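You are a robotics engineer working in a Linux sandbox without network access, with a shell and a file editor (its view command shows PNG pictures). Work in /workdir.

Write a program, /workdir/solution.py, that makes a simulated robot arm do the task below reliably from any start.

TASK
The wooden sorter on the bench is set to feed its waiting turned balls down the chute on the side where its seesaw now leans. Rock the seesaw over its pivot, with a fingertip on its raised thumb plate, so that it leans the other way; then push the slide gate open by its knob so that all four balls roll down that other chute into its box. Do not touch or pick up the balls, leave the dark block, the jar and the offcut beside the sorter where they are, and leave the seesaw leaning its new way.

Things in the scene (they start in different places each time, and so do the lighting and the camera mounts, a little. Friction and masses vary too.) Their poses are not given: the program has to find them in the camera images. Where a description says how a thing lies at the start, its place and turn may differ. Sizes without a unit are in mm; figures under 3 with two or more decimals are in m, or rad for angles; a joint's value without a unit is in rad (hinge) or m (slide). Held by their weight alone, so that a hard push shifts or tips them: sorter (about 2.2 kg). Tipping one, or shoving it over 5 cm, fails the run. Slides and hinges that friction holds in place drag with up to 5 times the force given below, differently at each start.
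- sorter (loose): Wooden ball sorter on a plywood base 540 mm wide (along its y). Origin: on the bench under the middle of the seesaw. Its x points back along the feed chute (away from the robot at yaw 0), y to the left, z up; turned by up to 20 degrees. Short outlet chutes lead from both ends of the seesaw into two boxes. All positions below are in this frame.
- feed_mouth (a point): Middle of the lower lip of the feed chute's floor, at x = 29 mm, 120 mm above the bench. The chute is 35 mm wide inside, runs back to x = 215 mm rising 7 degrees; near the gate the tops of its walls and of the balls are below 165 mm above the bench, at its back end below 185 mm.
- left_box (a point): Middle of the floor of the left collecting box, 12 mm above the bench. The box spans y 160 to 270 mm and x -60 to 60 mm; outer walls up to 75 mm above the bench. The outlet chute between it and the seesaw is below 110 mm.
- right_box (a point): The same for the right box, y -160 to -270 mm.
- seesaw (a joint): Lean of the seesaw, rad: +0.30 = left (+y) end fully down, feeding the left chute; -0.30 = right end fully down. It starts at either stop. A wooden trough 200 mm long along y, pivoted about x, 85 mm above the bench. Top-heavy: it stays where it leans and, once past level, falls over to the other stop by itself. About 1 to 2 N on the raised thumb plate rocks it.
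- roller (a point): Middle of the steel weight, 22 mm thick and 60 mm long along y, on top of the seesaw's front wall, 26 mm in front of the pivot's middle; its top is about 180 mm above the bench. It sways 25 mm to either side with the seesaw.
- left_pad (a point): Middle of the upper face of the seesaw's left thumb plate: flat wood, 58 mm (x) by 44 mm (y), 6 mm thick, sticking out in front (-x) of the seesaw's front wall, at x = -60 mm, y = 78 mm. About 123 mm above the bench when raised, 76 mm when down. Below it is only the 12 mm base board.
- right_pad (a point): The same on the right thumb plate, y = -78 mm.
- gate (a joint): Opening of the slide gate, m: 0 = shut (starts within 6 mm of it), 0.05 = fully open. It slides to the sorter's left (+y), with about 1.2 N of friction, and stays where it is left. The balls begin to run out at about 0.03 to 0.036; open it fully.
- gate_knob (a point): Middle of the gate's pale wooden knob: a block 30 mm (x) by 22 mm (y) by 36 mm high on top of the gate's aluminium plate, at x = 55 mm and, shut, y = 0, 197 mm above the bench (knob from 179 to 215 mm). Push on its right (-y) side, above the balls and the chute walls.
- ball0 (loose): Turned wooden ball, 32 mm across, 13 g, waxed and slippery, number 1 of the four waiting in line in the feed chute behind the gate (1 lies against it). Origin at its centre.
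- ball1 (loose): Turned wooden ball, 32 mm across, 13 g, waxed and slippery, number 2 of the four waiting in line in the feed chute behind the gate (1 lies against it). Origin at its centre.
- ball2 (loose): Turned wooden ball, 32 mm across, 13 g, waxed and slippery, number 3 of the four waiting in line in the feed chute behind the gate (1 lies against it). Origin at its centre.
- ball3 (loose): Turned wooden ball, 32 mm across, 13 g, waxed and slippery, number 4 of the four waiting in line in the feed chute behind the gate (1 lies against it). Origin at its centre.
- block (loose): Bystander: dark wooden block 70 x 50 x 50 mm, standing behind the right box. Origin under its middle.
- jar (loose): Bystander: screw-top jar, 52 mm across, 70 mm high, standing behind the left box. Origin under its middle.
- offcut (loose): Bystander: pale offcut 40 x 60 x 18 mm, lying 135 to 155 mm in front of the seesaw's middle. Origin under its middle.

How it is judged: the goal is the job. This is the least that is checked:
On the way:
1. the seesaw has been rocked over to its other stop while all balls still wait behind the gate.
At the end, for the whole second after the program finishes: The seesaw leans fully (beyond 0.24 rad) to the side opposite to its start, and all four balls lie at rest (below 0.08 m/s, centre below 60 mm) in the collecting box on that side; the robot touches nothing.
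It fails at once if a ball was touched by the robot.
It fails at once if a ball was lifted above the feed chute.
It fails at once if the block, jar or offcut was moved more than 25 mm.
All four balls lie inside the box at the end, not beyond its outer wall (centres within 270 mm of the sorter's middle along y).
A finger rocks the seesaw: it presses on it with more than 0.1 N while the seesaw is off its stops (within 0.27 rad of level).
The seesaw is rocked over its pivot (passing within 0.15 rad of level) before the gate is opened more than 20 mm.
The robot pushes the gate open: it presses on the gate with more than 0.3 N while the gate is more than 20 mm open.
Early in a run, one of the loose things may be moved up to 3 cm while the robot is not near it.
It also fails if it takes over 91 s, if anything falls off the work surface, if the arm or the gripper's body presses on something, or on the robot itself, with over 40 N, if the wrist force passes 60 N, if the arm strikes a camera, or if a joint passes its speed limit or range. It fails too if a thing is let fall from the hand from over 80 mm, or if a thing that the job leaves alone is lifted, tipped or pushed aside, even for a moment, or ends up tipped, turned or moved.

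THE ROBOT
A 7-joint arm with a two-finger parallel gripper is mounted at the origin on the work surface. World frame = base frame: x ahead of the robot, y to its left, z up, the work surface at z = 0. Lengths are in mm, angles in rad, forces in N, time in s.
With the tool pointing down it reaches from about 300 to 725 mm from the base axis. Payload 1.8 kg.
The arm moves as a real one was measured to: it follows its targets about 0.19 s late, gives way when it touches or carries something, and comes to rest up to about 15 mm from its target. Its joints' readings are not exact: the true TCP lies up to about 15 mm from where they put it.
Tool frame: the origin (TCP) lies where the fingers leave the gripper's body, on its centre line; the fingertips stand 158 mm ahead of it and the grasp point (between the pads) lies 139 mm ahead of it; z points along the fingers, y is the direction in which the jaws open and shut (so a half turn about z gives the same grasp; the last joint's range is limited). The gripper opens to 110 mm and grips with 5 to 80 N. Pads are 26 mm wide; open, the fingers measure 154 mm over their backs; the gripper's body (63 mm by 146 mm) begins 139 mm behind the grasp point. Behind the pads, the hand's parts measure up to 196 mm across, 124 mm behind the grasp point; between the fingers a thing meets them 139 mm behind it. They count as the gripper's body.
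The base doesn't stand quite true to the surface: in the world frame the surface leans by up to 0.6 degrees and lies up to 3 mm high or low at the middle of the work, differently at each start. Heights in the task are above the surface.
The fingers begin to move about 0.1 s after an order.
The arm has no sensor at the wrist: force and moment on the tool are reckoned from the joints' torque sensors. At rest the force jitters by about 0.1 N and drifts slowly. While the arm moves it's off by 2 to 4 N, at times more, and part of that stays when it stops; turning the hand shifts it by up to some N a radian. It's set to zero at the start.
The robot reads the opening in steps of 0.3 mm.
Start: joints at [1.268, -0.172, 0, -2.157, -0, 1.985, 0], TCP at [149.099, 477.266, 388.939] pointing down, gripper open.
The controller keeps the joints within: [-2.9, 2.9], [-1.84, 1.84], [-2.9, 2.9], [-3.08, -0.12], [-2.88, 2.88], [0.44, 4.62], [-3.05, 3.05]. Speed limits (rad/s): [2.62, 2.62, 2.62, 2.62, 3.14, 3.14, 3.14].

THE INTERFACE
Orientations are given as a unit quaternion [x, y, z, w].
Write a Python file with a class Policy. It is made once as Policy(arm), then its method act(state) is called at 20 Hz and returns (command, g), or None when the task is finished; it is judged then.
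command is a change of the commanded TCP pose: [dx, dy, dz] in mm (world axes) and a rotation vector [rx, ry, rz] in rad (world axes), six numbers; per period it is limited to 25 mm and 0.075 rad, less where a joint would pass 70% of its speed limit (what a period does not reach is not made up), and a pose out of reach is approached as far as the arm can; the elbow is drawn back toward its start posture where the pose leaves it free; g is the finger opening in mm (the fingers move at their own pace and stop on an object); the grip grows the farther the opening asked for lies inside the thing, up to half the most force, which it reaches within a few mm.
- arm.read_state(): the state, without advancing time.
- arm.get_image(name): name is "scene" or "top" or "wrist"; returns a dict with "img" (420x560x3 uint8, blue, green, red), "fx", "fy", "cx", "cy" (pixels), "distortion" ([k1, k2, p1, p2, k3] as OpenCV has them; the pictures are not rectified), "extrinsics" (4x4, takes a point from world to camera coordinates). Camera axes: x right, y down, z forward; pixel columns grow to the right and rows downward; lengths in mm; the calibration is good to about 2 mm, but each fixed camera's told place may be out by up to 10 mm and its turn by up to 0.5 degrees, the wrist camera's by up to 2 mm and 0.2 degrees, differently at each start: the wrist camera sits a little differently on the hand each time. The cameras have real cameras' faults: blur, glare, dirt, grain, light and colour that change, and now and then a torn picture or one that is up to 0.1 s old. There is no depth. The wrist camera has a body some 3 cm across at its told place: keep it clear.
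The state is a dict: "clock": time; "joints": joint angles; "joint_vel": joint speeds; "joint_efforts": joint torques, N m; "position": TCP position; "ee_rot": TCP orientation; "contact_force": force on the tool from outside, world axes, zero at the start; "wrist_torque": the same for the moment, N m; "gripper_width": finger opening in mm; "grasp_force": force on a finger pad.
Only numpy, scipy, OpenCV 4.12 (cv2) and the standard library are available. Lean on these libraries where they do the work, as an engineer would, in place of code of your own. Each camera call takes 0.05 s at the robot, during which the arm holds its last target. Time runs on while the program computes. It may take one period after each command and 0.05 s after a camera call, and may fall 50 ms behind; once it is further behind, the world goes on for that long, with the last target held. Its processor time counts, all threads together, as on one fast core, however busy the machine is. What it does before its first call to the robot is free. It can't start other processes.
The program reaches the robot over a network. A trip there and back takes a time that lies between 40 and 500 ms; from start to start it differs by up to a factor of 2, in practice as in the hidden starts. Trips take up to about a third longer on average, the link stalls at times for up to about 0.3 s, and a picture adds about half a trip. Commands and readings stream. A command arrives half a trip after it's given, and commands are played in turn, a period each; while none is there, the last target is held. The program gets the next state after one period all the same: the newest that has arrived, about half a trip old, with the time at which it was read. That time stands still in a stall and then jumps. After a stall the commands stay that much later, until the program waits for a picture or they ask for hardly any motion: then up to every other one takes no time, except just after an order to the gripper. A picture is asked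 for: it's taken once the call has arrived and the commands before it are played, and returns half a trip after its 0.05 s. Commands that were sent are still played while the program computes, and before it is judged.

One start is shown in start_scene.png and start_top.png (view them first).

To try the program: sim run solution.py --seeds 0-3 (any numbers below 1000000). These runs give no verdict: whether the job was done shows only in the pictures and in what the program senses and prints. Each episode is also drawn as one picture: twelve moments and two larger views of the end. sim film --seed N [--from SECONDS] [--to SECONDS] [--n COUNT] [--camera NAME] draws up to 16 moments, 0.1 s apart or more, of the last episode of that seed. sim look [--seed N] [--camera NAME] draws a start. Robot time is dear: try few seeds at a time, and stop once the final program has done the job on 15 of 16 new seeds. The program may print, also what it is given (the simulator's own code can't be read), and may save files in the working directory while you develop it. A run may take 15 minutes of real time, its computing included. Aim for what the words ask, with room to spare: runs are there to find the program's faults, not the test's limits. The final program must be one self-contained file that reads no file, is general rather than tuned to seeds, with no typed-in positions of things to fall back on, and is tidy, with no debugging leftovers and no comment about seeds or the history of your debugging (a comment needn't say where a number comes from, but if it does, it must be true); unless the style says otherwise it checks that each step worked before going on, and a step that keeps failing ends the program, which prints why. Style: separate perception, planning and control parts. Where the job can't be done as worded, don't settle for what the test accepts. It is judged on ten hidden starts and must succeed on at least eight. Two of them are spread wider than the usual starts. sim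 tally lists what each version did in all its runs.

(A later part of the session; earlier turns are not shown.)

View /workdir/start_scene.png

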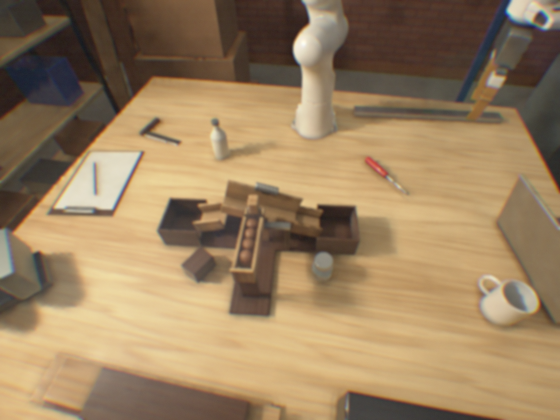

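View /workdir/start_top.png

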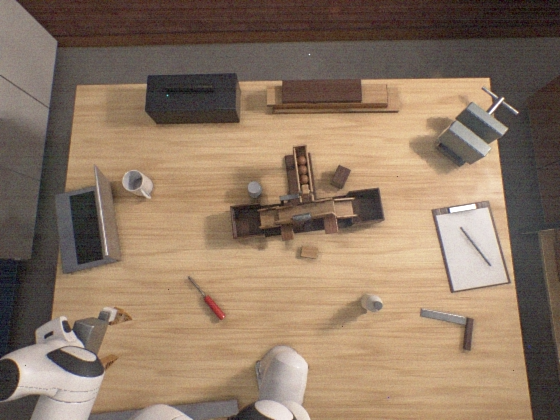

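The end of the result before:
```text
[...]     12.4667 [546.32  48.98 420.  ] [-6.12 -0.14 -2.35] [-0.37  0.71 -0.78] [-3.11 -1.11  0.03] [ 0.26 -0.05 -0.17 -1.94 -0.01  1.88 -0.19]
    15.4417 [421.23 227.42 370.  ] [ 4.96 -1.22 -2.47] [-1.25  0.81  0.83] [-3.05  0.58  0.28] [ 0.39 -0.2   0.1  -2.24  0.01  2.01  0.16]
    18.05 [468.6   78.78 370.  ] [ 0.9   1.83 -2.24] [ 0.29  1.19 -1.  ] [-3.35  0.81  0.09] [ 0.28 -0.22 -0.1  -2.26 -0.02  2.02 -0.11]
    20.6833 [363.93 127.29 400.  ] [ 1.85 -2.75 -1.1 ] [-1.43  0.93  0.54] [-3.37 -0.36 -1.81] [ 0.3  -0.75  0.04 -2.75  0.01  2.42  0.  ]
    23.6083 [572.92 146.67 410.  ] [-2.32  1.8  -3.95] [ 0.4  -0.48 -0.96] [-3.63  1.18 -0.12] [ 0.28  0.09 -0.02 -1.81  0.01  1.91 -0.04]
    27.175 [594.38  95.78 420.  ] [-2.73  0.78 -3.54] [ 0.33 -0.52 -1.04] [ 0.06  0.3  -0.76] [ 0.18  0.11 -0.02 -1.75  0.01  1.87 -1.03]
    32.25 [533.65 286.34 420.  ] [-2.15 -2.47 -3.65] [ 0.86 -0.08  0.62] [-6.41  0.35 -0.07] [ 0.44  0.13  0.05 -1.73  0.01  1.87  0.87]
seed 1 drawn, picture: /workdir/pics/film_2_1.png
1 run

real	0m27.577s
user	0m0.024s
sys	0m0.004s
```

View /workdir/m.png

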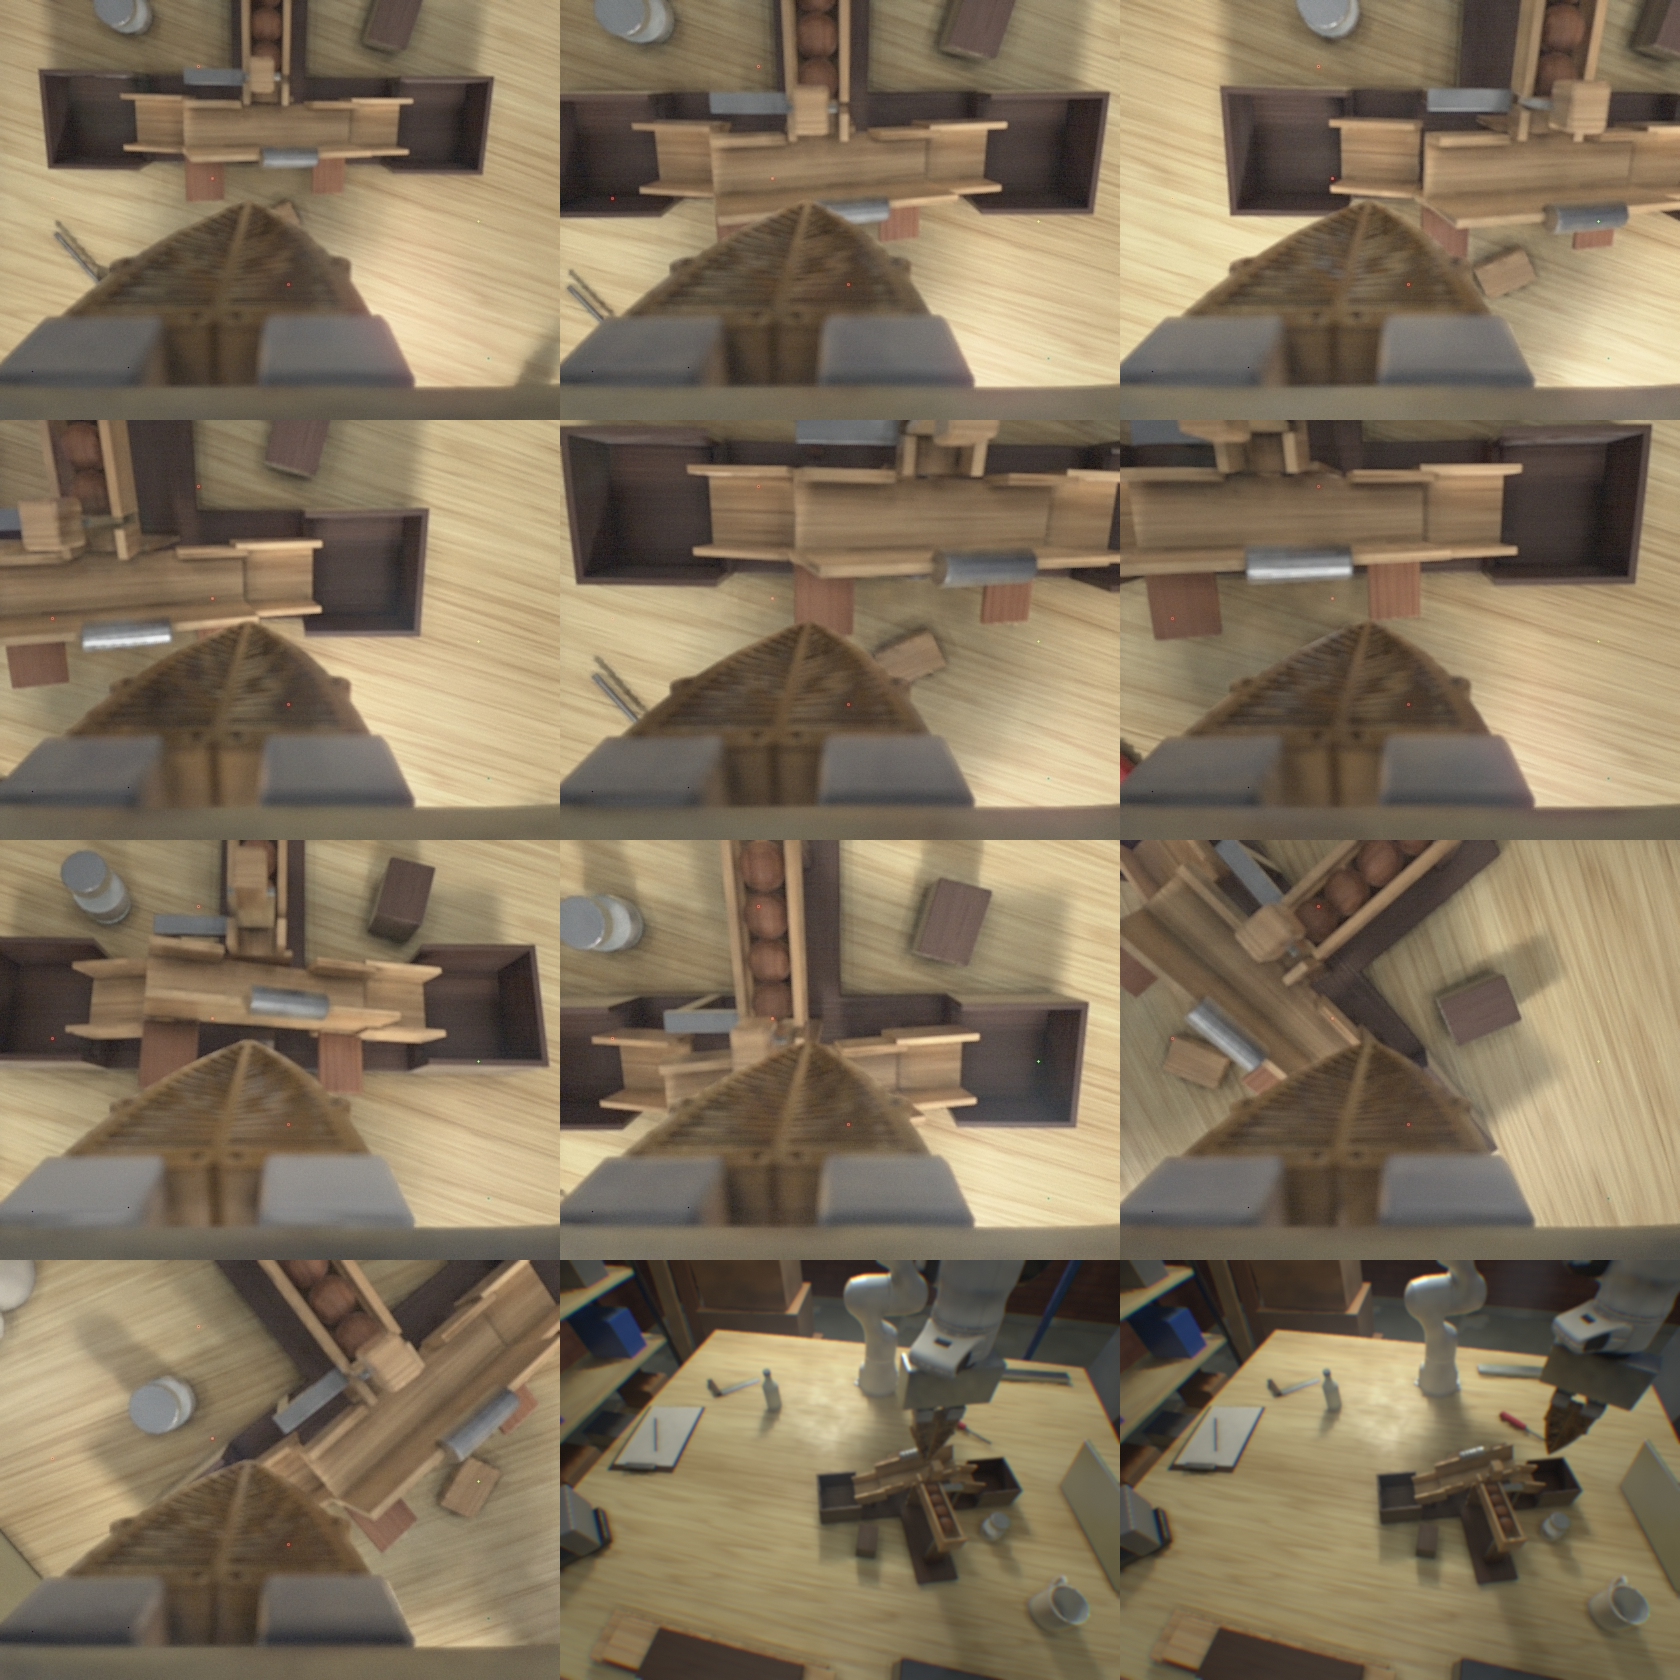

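```bash
cd /workdir; python3 -c "
import pickle,cv2,numpy as np
sh,_=pickle.load(open('d/p1.pkl','rb'))
z=lambda a,f:cv2.resize(a,None,fx=f,fy=f,interpolation=cv2.INTER_CUBIC)
g=lambda a:(255*(a/255.)**.75).astype('uint8')
cv2.imwrite('m.png',np.vstack([z(g(sh[i]['wrist']['img'][:250]),3) for i in (1,7)]))
cv2.imwrite('z.png',np.vstack([np.hstack([z(g(sh[i]['scene']['img'][60:330,250:530]),3) for i in r]) for r in ((8,9),(10,7))]))
"; sim film --seed 1 --from 15 --to 33 --n 6
```

View /workdir/m.png

View /workdir/z.png

View /workdir/pics/film_2_1.png

```text
picture: /workdir/pics/part_0_1.png
```

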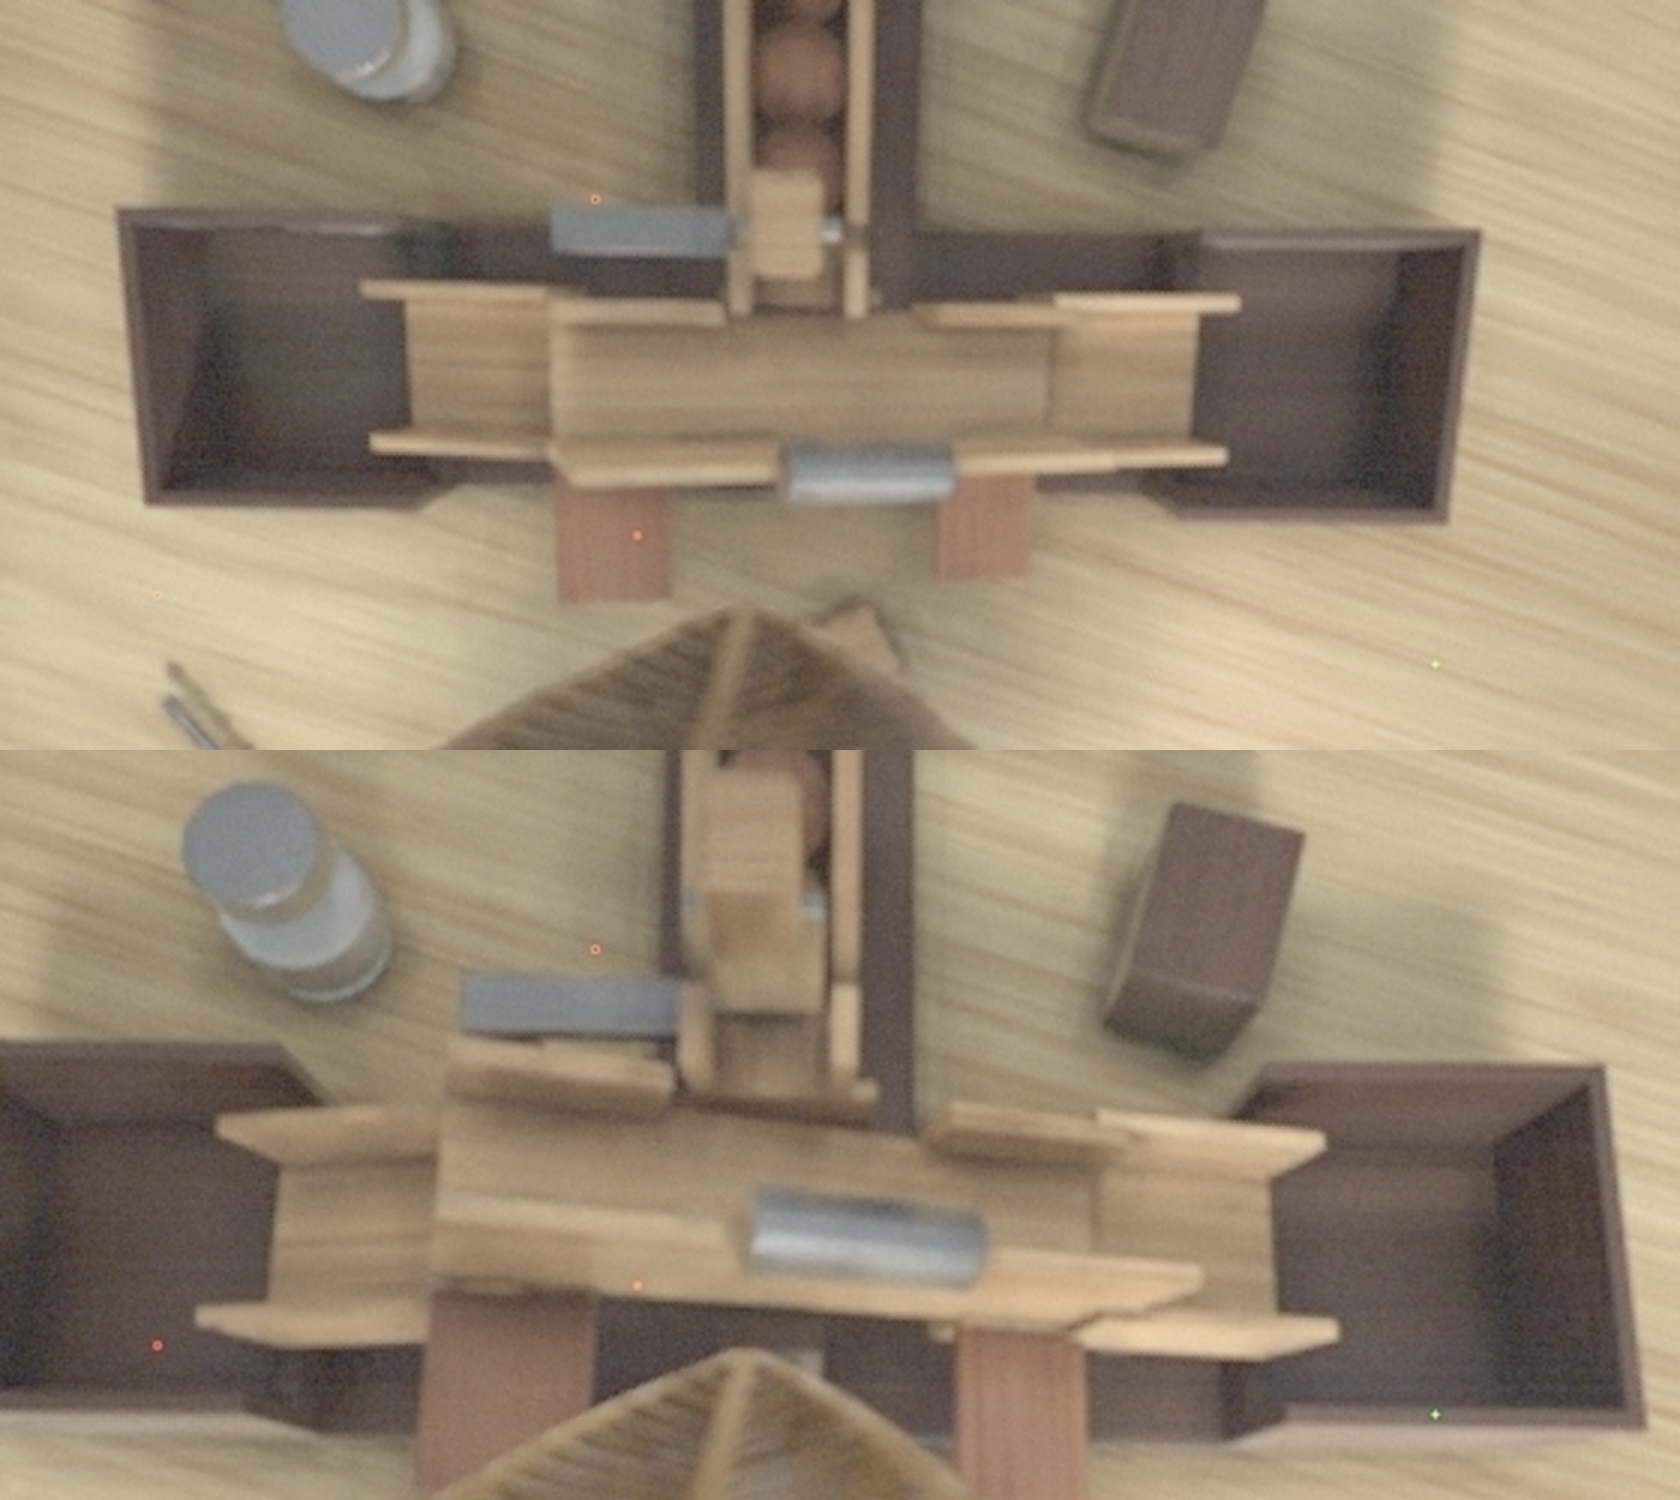

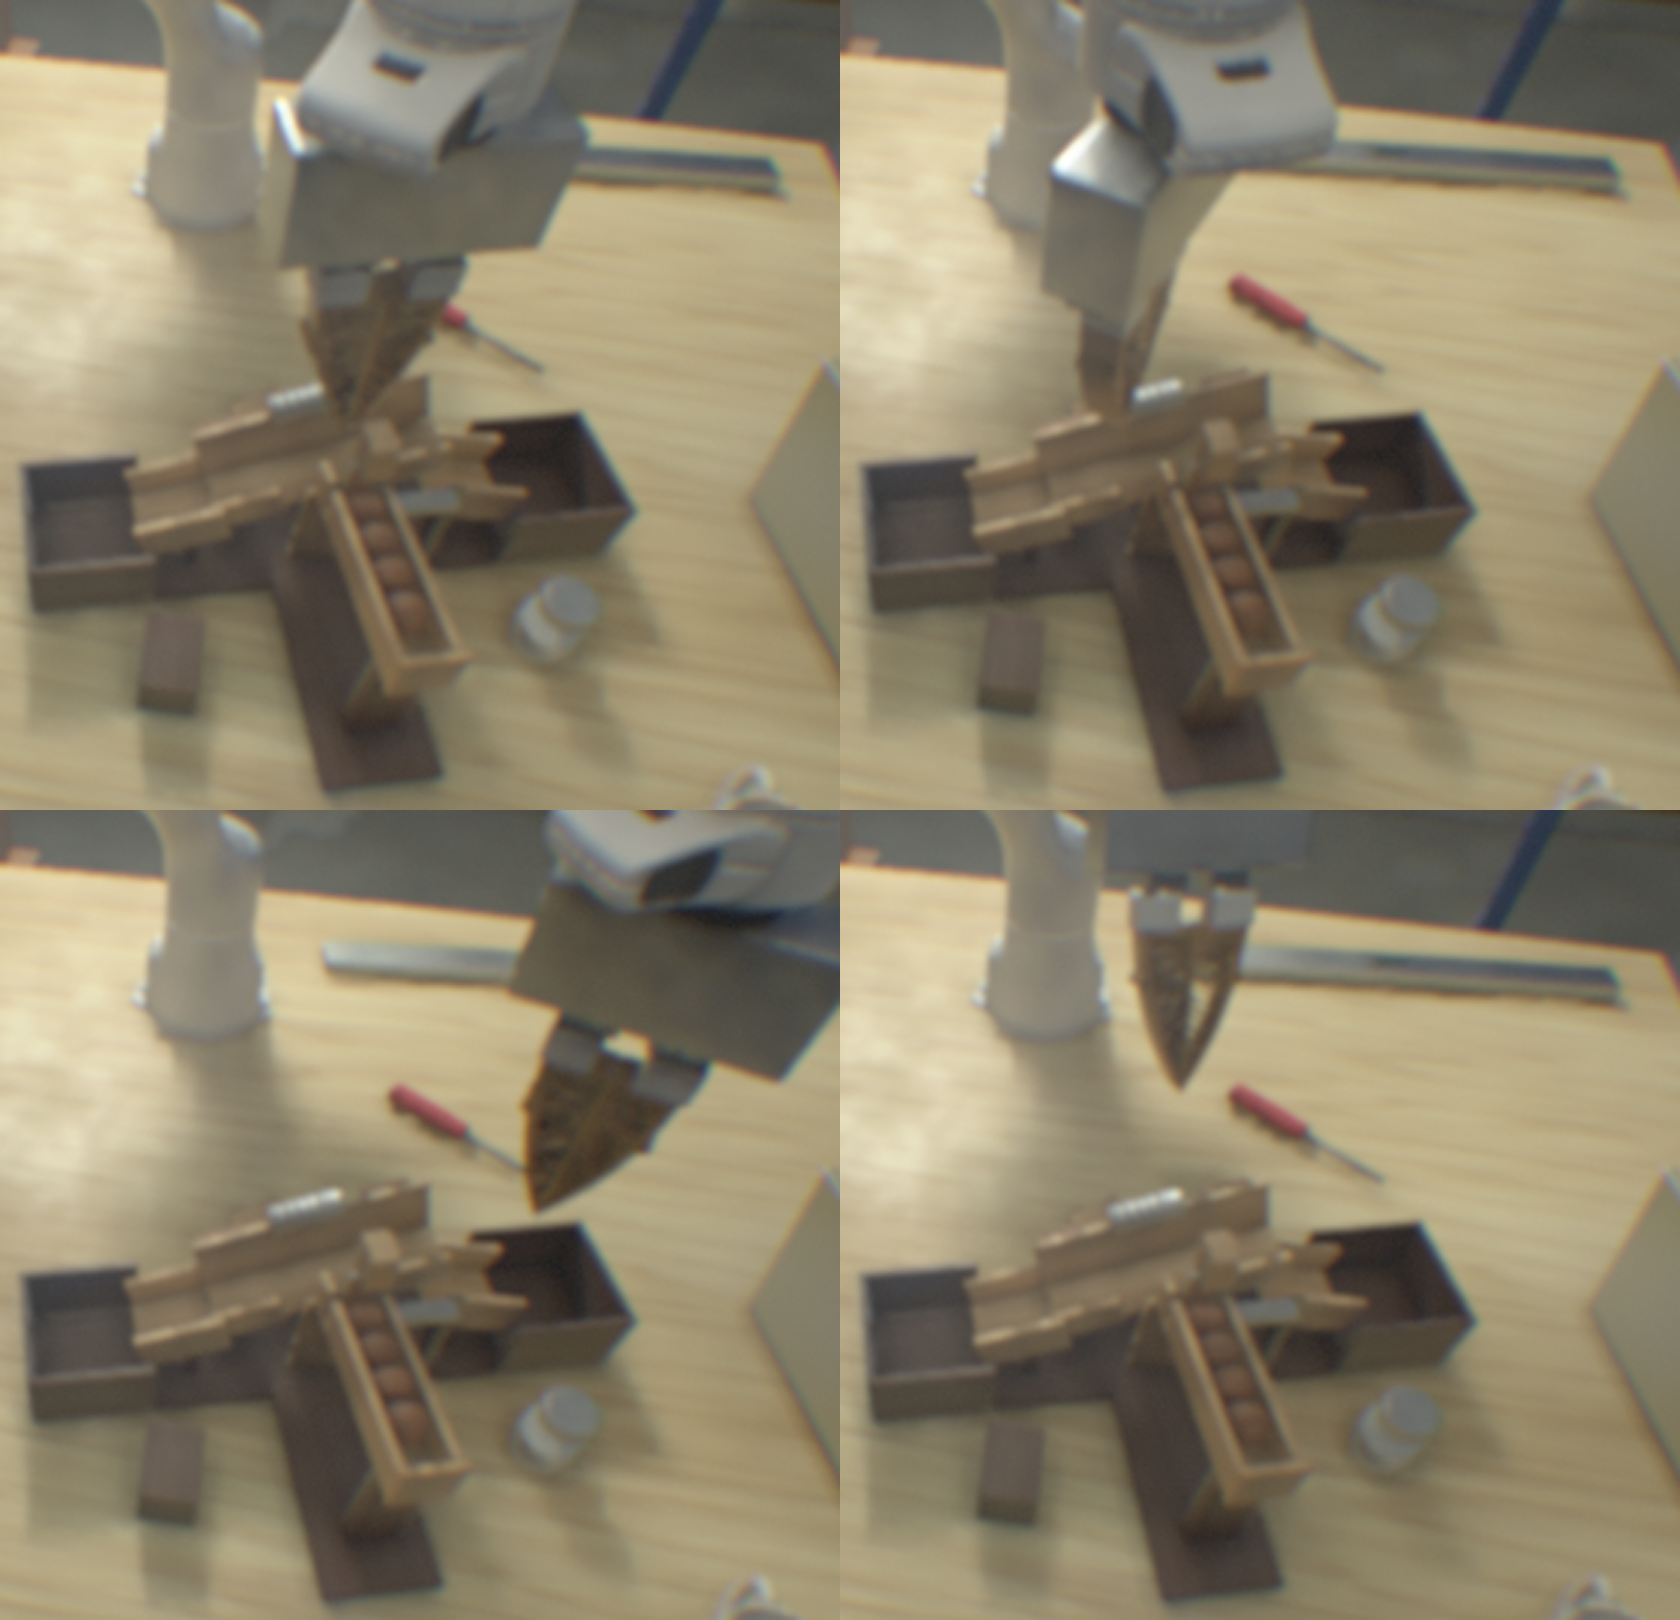

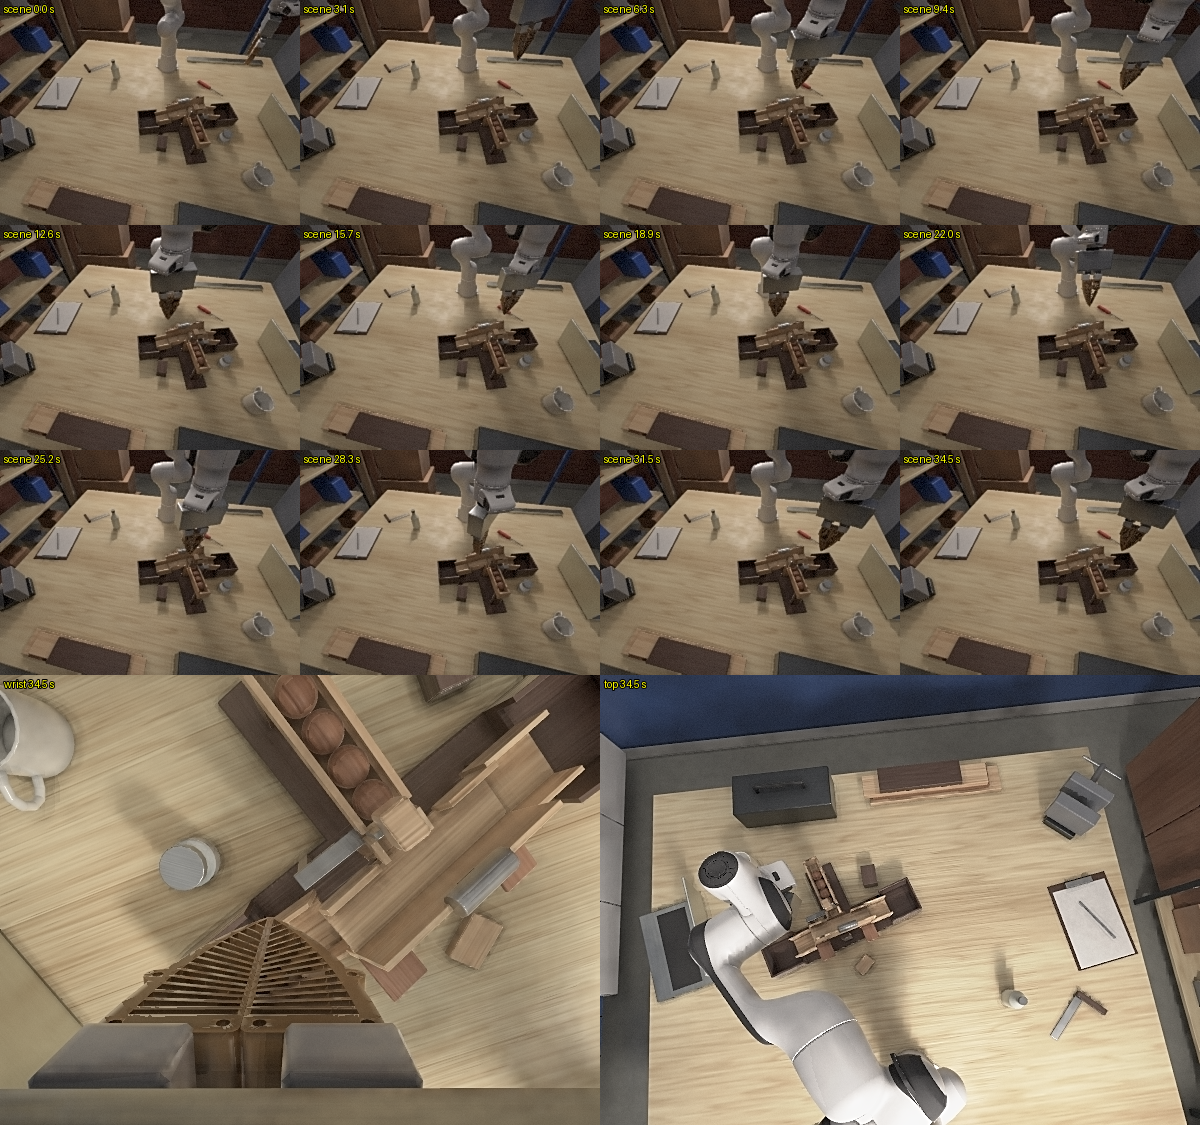

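```bash
cd /workdir; cat > tri.py <<'E'
import pickle,cv2,numpy as np
from scipy.optimize import least_squares
from scipy.spatial.transform import Rotation as R
np.set_printoptions(precision=1,suppress=True)
sh,log=pickle.load(open('d/p1.pkl','rb'))
def proj(c,P):
    E=c['extrinsics'];K=np.array([[c['fx'],0,c['cx']],[0,c['fy'],c['cy']],[0,0,1]])
    return cv2.projectPoints(np.array(P,float).reshape(-1,3),cv2.Rodrigues(E[:3,:3])[0],E[:3,3],K,c['distortion'])[0][:,0]
a,b=sh[1]['wrist'],sh[7]['wrist']
f=lambda p,o=0:(np.array(p)-[0,o]+.5)/3-.5
W=lambda q,P:R.from_euler('z',q[3]).apply(P)+q[:3]
C=[(60,-270,75),(-60,-270,75),(60,270,75),(-60,270,75)];U=f([(1481,231),(1446,523),(117,207),(146,505)])
r=least_squares(lambda q:(proj(a,W(q,C))-U).ravel(),[506,172,0,.3]);q=r.x;print(q,q[3],r.fun)
pts=dict(bb=((1481,231),(1605,1064)),bf=((1446,523),(1646,1428)),orb=((1241,296),(1325,1133)),orf=((1228,464),(1338,1340)),olb=((361,281),(217,1118)),olf=((370,449),(196,1325)),railb=((551,204),(461,973)),railf=((551,252),(461,1031)),kbl=((751,171),(703,768)),kfr=((824,279),(803,893)),feed=((868,317),(860,1088)),fl=((1200,310),(1270,1183)),fl2=((1195,445),(1278,1318)),ssw=((575,486),(432,1225)),rolr=((955,475),(986,1245)),roll=((783,475),(752,1225)))
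for k,(u,v) in pts.items():
    r=least_squares(lambda P:np.r_[proj(a,W(q,P))[0]-f(u),proj(b,W(q,P))[0]-f(v,750)],[0,0,50.]);print(k,r.x,r.fun)
for k,u,z in [('base',(918,233),12),('basel',(695,100),12),('basef',(850,492),12),('pad',(560,603),129),('pad',(670,600),116),('pad',(940,580),83),('pad',(1028,577),70),('wallR',(874,50),165),('wallRi',(850,50),165),('wallL',(724,50),165),('wallLi',(748,50),165),('ow',(1200,309),88)]:
    print(k,z,least_squares(lambda P:proj(a,W(q,[*P,z]))[0]-f(u),[0,0.]).x)
for s in sh[1:]:
    T=np.linalg.inv(s['wrist']['extrinsics']);r=R.from_quat(s['st']['ee_rot'])
    print(r.inv().apply(T[:3,3]-s['st']['position']),proj(s['wrist'],s['st']['position']+r.apply([[0,0,158],[7,0,158],[13,0,158]])).ravel())
E
python3 tri.py
```

```text
[509.1 164.7   3.2   0.3] 0.29933376644191584 [-0.2 -0.5 -0.   0.5  0.3 -0.6 -0.1  0.6]
bb [  61.  -266.9   75.1] [-2.6 -1.4  2.2  0.7]
bf [ -58.7 -270.    69.2] [-2.1 -1.3  1.6  0.6]
orb [  34.6 -173.2   76.9] [-2.9 -1.   2.3  0.5]
orf [ -33.8 -174.    75. ] [-3.1 -1.2  2.3  0.6]
olb [ 30.8 182.4  79.2] [-4.9  1.9  3.9 -0.9]
olf [-36.3 182.7  77.3] [-3.8  1.7  2.9 -0.7]
railb [ 61.2  96.9 124.4] [-4.5  1.   3.7 -0.5]
railf [ 44.7  97.4 120.6] [-3.7  0.8  2.9 -0.4]
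kbl [ 67.9  19.3 215.7] [-5.   0.3  3.8 -0.1]
kfr [ 37.8  -3.5 216.3] [-4.  0.  3.  0.]
feed [ 25.1 -19.7 133.9] [-3.6 -0.1  2.8  0.1]
fl [  28.4 -167.1   42.7] [-2.7 -0.9  2.2  0.5]
fl2 [ -26.1 -159.2   68.9] [-4.9 -1.7  3.7  0.8]
ssw [-32.6  80.6 187.1] [-5.7  1.5  4.  -0.6]
rolr [-28.3 -51.1 163.2] [-3.3 -0.4  2.4  0.2]
roll [-27.9   8.5 176. ] [-2.5  0.1  1.8 -0. ]
base 12 [ 59.6 -49.9]
basel 12 [113.7  50. ]
basef 12 [-59.  -21.3]
pad 129 [-85.6  92.6]
pad 116 [-87.2  52.1]
pad 83 [-85.1 -58.4]
pad 70 [-86.2 -97.7]
wallR 165 [110.4 -22.6]
wallRi 165 [110.3 -14.8]
wallL 165 [109.4  26.2]
wallLi 165 [109.6  18.4]
ow 88 [  28.3 -157.6]
[ 67.3  13.6 -64.3] [254.  219.2 253.9 206.5 253.8 195.6]
[ 67.4  13.7 -64.1] [253.9 219.2 253.8 206.6 253.7 195.7]
[ 67.4  13.6 -64.2] [254.1 219.2 254.  206.5 253.9 195.6]
[ 67.4  13.7 -64.2] [254.1 219.2 254.  206.6 253.8 195.7]
[ 67.4  13.9 -64.2] [253.2 219.4 253.1 206.7 252.9 195.8]
[ 67.4  13.6 -64.1] [254.7 219.3 254.5 206.7 254.4 195.7]
[ 67.4  13.7 -64.2] [253.9 219.2 253.8 206.6 253.6 195.6]
[ 67.4  13.5 -64.2] [254.2 219.2 254.1 206.6 254.  195.7]
[ 67.4  13.7 -64.2] [253.9 219.2 253.7 206.6 253.6 195.6]
[ 67.4  13.7 -64.1] [254.  219.1 253.8 206.5 253.7 195.5]
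```

```bash
cd /workdir; cat > solution.py <<'E'
"""Rock the ball sorter's seesaw over, then push its gate open.

Perception fits an edge model of the sorter to the camera pictures, planning turns the
fitted pose into fingertip waypoints, and control streams the moves. Units: mm, rad, N, s.
"""
from dataclasses import dataclass

import cv2
import numpy as np
from scipy.ndimage import map_coordinates
from scipy.optimize import least_squares
from scipy.spatial.transform import Rotation

# ------------------------------------------------------------------ geometry

TIP = np.array([0.0, 0.0, 158.0])   # fingertips in the tool frame
LEAN_STOP = 0.30
PIVOT = np.array([0.0, 0.0, 85.0])
KNOB_X, KNOB_TOP, KNOB_HALF_X, KNOB_HALF_Y = 55.0, 215.0, 15.0, 11.0
GATE_TRAVEL = 50.0
BALL_RADIUS = 16.0
BALL_COUNT = 4
LEFT, RIGHT = 1, -1
SIDE_NAME = {LEFT: "left", RIGHT: "right"}


class StepFailed(Exception):
    """A step that could not be completed; the message says why."""


@dataclass(frozen=True)
class SorterPose:
    origin: np.ndarray
    yaw: float

    def to_world(self, points):
        return Rotation.from_euler("z", self.yaw).apply(points) + self.origin

    def to_local(self, points):
        return Rotation.from_euler("z", -self.yaw).apply(points - self.origin)


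def on_seesaw(points, side):
    """Sorter-frame place of points of the level seesaw when its `side` end is down."""
    return Rotation.from_euler("x", -side * LEAN_STOP).apply(np.asarray(points) - PIVOT) + PIVOT


# ---------------------------------------------------------------- perception

def edge_samples(edges, spacing=6.0):
    """Sample (start, end, direction of the brighter side) edges as an N x 3 x 3 array:
    for each sample its point, a point 1 mm along the edge and one 1 mm to the bright side."""
    samples = []
    for start, end, bright in edges:
        start, end = np.array(start, float), np.array(end, float)
        length = np.linalg.norm(end - start)
        for point in np.linspace(start, end, max(3, int(length / spacing))):
            samples.append([point, point + (end - start) / length, point + bright])
    return np.array(samples)


def frame_edges():
    """Edges of the sorter's fixed parts."""
    edges = []
    for s in (LEFT, RIGHT):
        edges += [
            ((-56, s * 270, 75), (56, s * 270, 75), (0, s, 0)),         # box rim
            ((-60, s * 175, 75), (-60, s * 266, 75), (-1, 0, 0)),
            ((60, s * 175, 75), (60, s * 266, 75), (1, 0, 0)),
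            ((68, s * 50, 12), (200, s * 50, 12), (0, s, 0)),           # base board
            ((60, s * 105, 12), (60, s * 150, 12), (1, 0, 0)),
            ((-22, s * 166, 56), (22, s * 166, 56), (0, -s, 0)),        # outlet chute's lip
        ]
    return edge_samples(edges)


def pad_edges(side):
    """Outlines of the two thumb plates when the seesaw's `side` end is down."""
    edges = []
    for s in (LEFT, RIGHT):
        edges += [
            ((-89, s * 59, 100), (-89, s * 97, 100), (-1, 0, 0)),
            ((-86, s * 56, 100), (-62, s * 56, 100), (0, -s, 0)),
            ((-86, s * 100, 100), (-62, s * 100, 100), (0, s, 0)),
        ]
    return on_seesaw(edge_samples(edges, 4.0).reshape(-1, 3), side).reshape(-1, 3, 3)


FRAME_EDGES = frame_edges()

# Outline, in the tool frame, of what the closed hand hides from the wrist camera.
HAND_OUTLINE = np.array([(13, -75, 0), (13, -47, 50), (13, -35, 92), (13, -9, 160),
                         (13, 9, 160), (13, 35, 92), (13, 47, 50), (13, 75, 0)], float)


class View:
    """A calibrated picture."""

    def __init__(self, shot, hand_outline=None):
        self.matrix = np.array([[shot["fx"], 0, shot["cx"]], [0, shot["fy"], shot["cy"]], [0, 0, 1]])
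        self.distortion = np.asarray(shot["distortion"], float)
        self.extrinsics = np.asarray(shot["extrinsics"], float)
        smooth = cv2.GaussianBlur(cv2.medianBlur(shot["img"], 3).astype(np.float32), (0, 0), 0.8)
        self.log_bgr = np.log(smooth + 8)
        self.log_grey = np.log(cv2.cvtColor(smooth, cv2.COLOR_BGR2GRAY) + 8)
        self.clear = np.zeros(self.log_grey.shape, np.uint8)
        self.clear[3:-3, 3:-3] = 1
        if hand_outline is not None:
            outline = np.int32(self.project(hand_outline))
            cv2.fillPoly(self.clear, [outline], 0)
            self.clear[min(outline[0, 1], outline[-1, 1]):] = 0

    def project(self, points):
        """Pixels of world points (any leading shape); far outside the picture they are clamped."""
        local = points.reshape(-1, 3) @ self.extrinsics[:3, :3].T + self.extrinsics[:3, 3]
        rays = np.clip(local / local[:, 2:], [-0.9, -0.7, 1], [0.9, 0.7, 1])
        pixels, _ = cv2.projectPoints(rays, np.zeros(3), np.zeros(3), self.matrix, self.distortion)
        return pixels.reshape(points.shape[:-1] + (2,))

    @staticmethod
    def sample(image, pixels):
        return map_coordinates(image, [pixels[..., 1], pixels[..., 0]], order=1, mode="nearest")

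    def sees(self, pixels):
        return self.sample(self.clear, pixels) > 0

    def edge_normals(self, pose, samples):
        """Pixels of edge samples and their unit normals, which point to the bright side."""
        pixel, along, bright = self.project(
            pose.to_world(samples.reshape(-1, 3)).reshape(samples.shape)).transpose(1, 0, 2)
        normal = (along - pixel)[:, ::-1] * [1, -1]
        normal *= np.sign(np.sum(normal * (bright - pixel), axis=1, keepdims=True))
        return pixel, normal / (np.linalg.norm(normal, axis=1, keepdims=True) + 1e-9)

    def step_across(self, pixels, normals, image=None):
        """Rise of the (log grey) image over 3 pixels along the normals."""
        image = self.log_grey if image is None else image
        return self.sample(image, pixels + 1.5 * normals) - self.sample(image, pixels - 1.5 * normals)


def search_sorter(view, centre, reach, yaws):
    """Rough pose: match the sorter's light and dark plan against the picture seen from above."""
    cell, half = 6.0, np.array([150.0, 312.0])
    plan_x, plan_y = np.meshgrid(*[np.arange(-h, h + 1, cell) for h in half], indexing="ij")
    x, y = np.abs(plan_x), np.abs(plan_y)
    plan = np.zeros(x.shape, np.float32)
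    plan[(x < 95) & (y > 125)] = 0.5                                    # bench around the boxes
    plan[(x < 60) & (y < 270)] = -1.0                                   # boxes and base board
    plan[(x < 32) & (y < 170)] = 0.5                                    # seesaw and outlet chutes
    plan[(plan_x > 60) & (y < 50)] = -0.5                               # feed chute's base

    # The picture as a map of the plane through the box rims, big enough for any turn.
    size = int((np.linalg.norm(half) + reach) / cell)
    axis = np.arange(-size, size + 1) * cell
    grid = np.stack([*np.meshgrid(centre[0] + axis, centre[1] + axis, indexing="ij"),
                     np.full((axis.size, axis.size), 70.0)], axis=-1)
    pixels = view.project(grid)
    seen = view.sees(pixels)
    chart = view.sample(view.log_grey, pixels)
    chart[~seen] = np.median(chart[seen])

    best_score, best = -1.0, None
    spare = size - (half / cell).astype(int)
    window = tuple(slice(n - int(reach / cell), n + int(reach / cell) + 1) for n in spare)
    for yaw in yaws:
        turn = cv2.getRotationMatrix2D((size, size), -np.degrees(yaw), 1.0)
        turned = cv2.warpAffine(chart, turn, chart.shape, borderMode=cv2.BORDER_REPLICATE)
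        scores = cv2.matchTemplate(turned, plan, cv2.TM_CCOEFF_NORMED)[window]
        if scores.max() > best_score:
            shift = np.array(np.unravel_index(scores.argmax(), scores.shape)) - int(reach / cell)
            frame = SorterPose(np.array([centre[0], centre[1], 0.0]), yaw)
            best_score, best = scores.max(), SorterPose(frame.to_world([*shift * cell, 0.0]), yaw)
    return best, best_score


def fit_sorter(view, guess, samples, reaches=(10, 5, 3)):
    """Refine a pose on the picture's edges. Returns it with the share of edges that agree."""
    start = np.r_[guess.origin, guess.yaw]
    stiffness = 1 / np.array([10.0, 10.0, 5.0, 0.03])
    values, agreement = start, 0.0
    for reach in reaches:
        pixel, normal = view.edge_normals(SorterPose(values[:3], values[3]), samples)
        offsets = np.arange(-reach, reach + 0.1, 0.25)
        steps = view.step_across(pixel[:, None] + offsets[:, None] * normal[:, None], normal[:, None])
        seen = view.sees(pixel)
        found = seen & (steps.max(axis=1) > 0.06)
        if found.sum() < 25:
            return guess, 0.0
        target = (pixel + offsets[steps.argmax(axis=1), None] * normal)[found]

        def residuals(v):
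            moved = view.project(SorterPose(v[:3], v[3]).to_world(samples[found, 0]))
            return np.r_[np.sum((moved - target) * normal[found], axis=1), (v - start) * stiffness]

        fit = least_squares(residuals, values, loss="cauchy", f_scale=reach / 4,
                            x_scale=1 / stiffness, max_nfev=12)
        values = fit.x
        agreement = np.sum(np.abs(fit.fun[:-4]) < 1.5) / seen.sum()
    return SorterPose(values[:3], values[3]), agreement
E
cat > t1.py <<'E'
import pickle,time
from solution import *
np.set_printoptions(precision=1,suppress=True)
sh,log=pickle.load(open('d/p1.pkl','rb'))
def draw(s,v,pose,S,f=2):
    im=s['img'].copy(); im[v.clear==0]//=2
    im=cv2.resize(im,None,fx=f,fy=f,interpolation=cv2.INTER_CUBIC)
    for p in v.project(pose.to_world(S[:,0])): cv2.circle(im,tuple(np.int32(np.round((p+.5)*f-.5))),1,(0,255,0),-1)
    return im
if __name__=='__main__':
  t=time.time();v=View(sh[0]['top']);g,sc=search_sorter(v,(520,0),330,np.radians(np.arange(-36,37,3)));print(g,sc,time.time()-t)
  g,a=fit_sorter(v,g,FRAME_EDGES,(4,2,2));print(g,a,time.time()-t)
  S=np.r_[FRAME_EDGES,pad_edges(-1)]
  ims=[draw(sh[0]['top'],v,g,S)]
  for i,s in enumerate(sh[1:]):
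    t=time.time()
    v=View(s['wrist'],Rotation.from_quat(s['st']['ee_rot']).apply(HAND_OUTLINE)+s['st']['position'])
    if i==0: g,sc=search_sorter(v,g.origin,70,g.yaw+np.radians(np.arange(-12,13,2)));print(g,sc)
    p,a=fit_sorter(v,g,S);print(i,p.origin,np.degrees(p.yaw).round(2),a,time.time()-t)
    if i==0:g=p
    ims.append(draw(s['wrist'],v,p,S))
  cv2.imwrite('m.png',np.vstack([np.hstack([ims[i][:640] for i in r]) for r in((0,1),(5,8),(6,4))]))
E
python3 t1.py
```

View /workdir/m.png

```text
SorterPose(origin=array([492.9, 180.5,   0. ]), yaw=np.float64(0.3141592653589793)) 0.6240962 0.049653053283691406
SorterPose(origin=array([495.4, 185.8, -13.1]), yaw=np.float64(0.3159718232454729)) 0.8988095238095238 0.06559085845947266
SorterPose(origin=array([508.5, 164.9,   0. ]), yaw=np.float64(0.3159718232454729)) 0.62126094
0 [509.7 165.5   4. ] 17.13 0.8177083333333334 0.04105067253112793
1 [507.8 166.7   4.6] 17.29 0.8102189781021898 0.016385316848754883
2 [506.5 171.7   0.5] 17.75 0.6982758620689655 0.017938613891601562
3 [508.2 164.8   2.2] 16.82 0.7787610619469026 0.018054723739624023
4 [506.  170.8   3.9] 17.61 0.7961165048543689 0.01969432830810547
5 [507.7 166.7   4.8] 17.13 0.8037383177570093 0.019234418869018555
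6 [504.6 171.    6.2] 17.75 0.8051948051948052 0.017603397369384766
7 [506.8 167.    6. ] 17.42 0.7230769230769231 0.023905515670776367
8 [508.  163.7  -0.1] 16.87 0.9152542372881356 0.014958620071411133
9 [509.3 171.1  -0.5] 17.62 0.5411764705882353 0.01984119415283203
```

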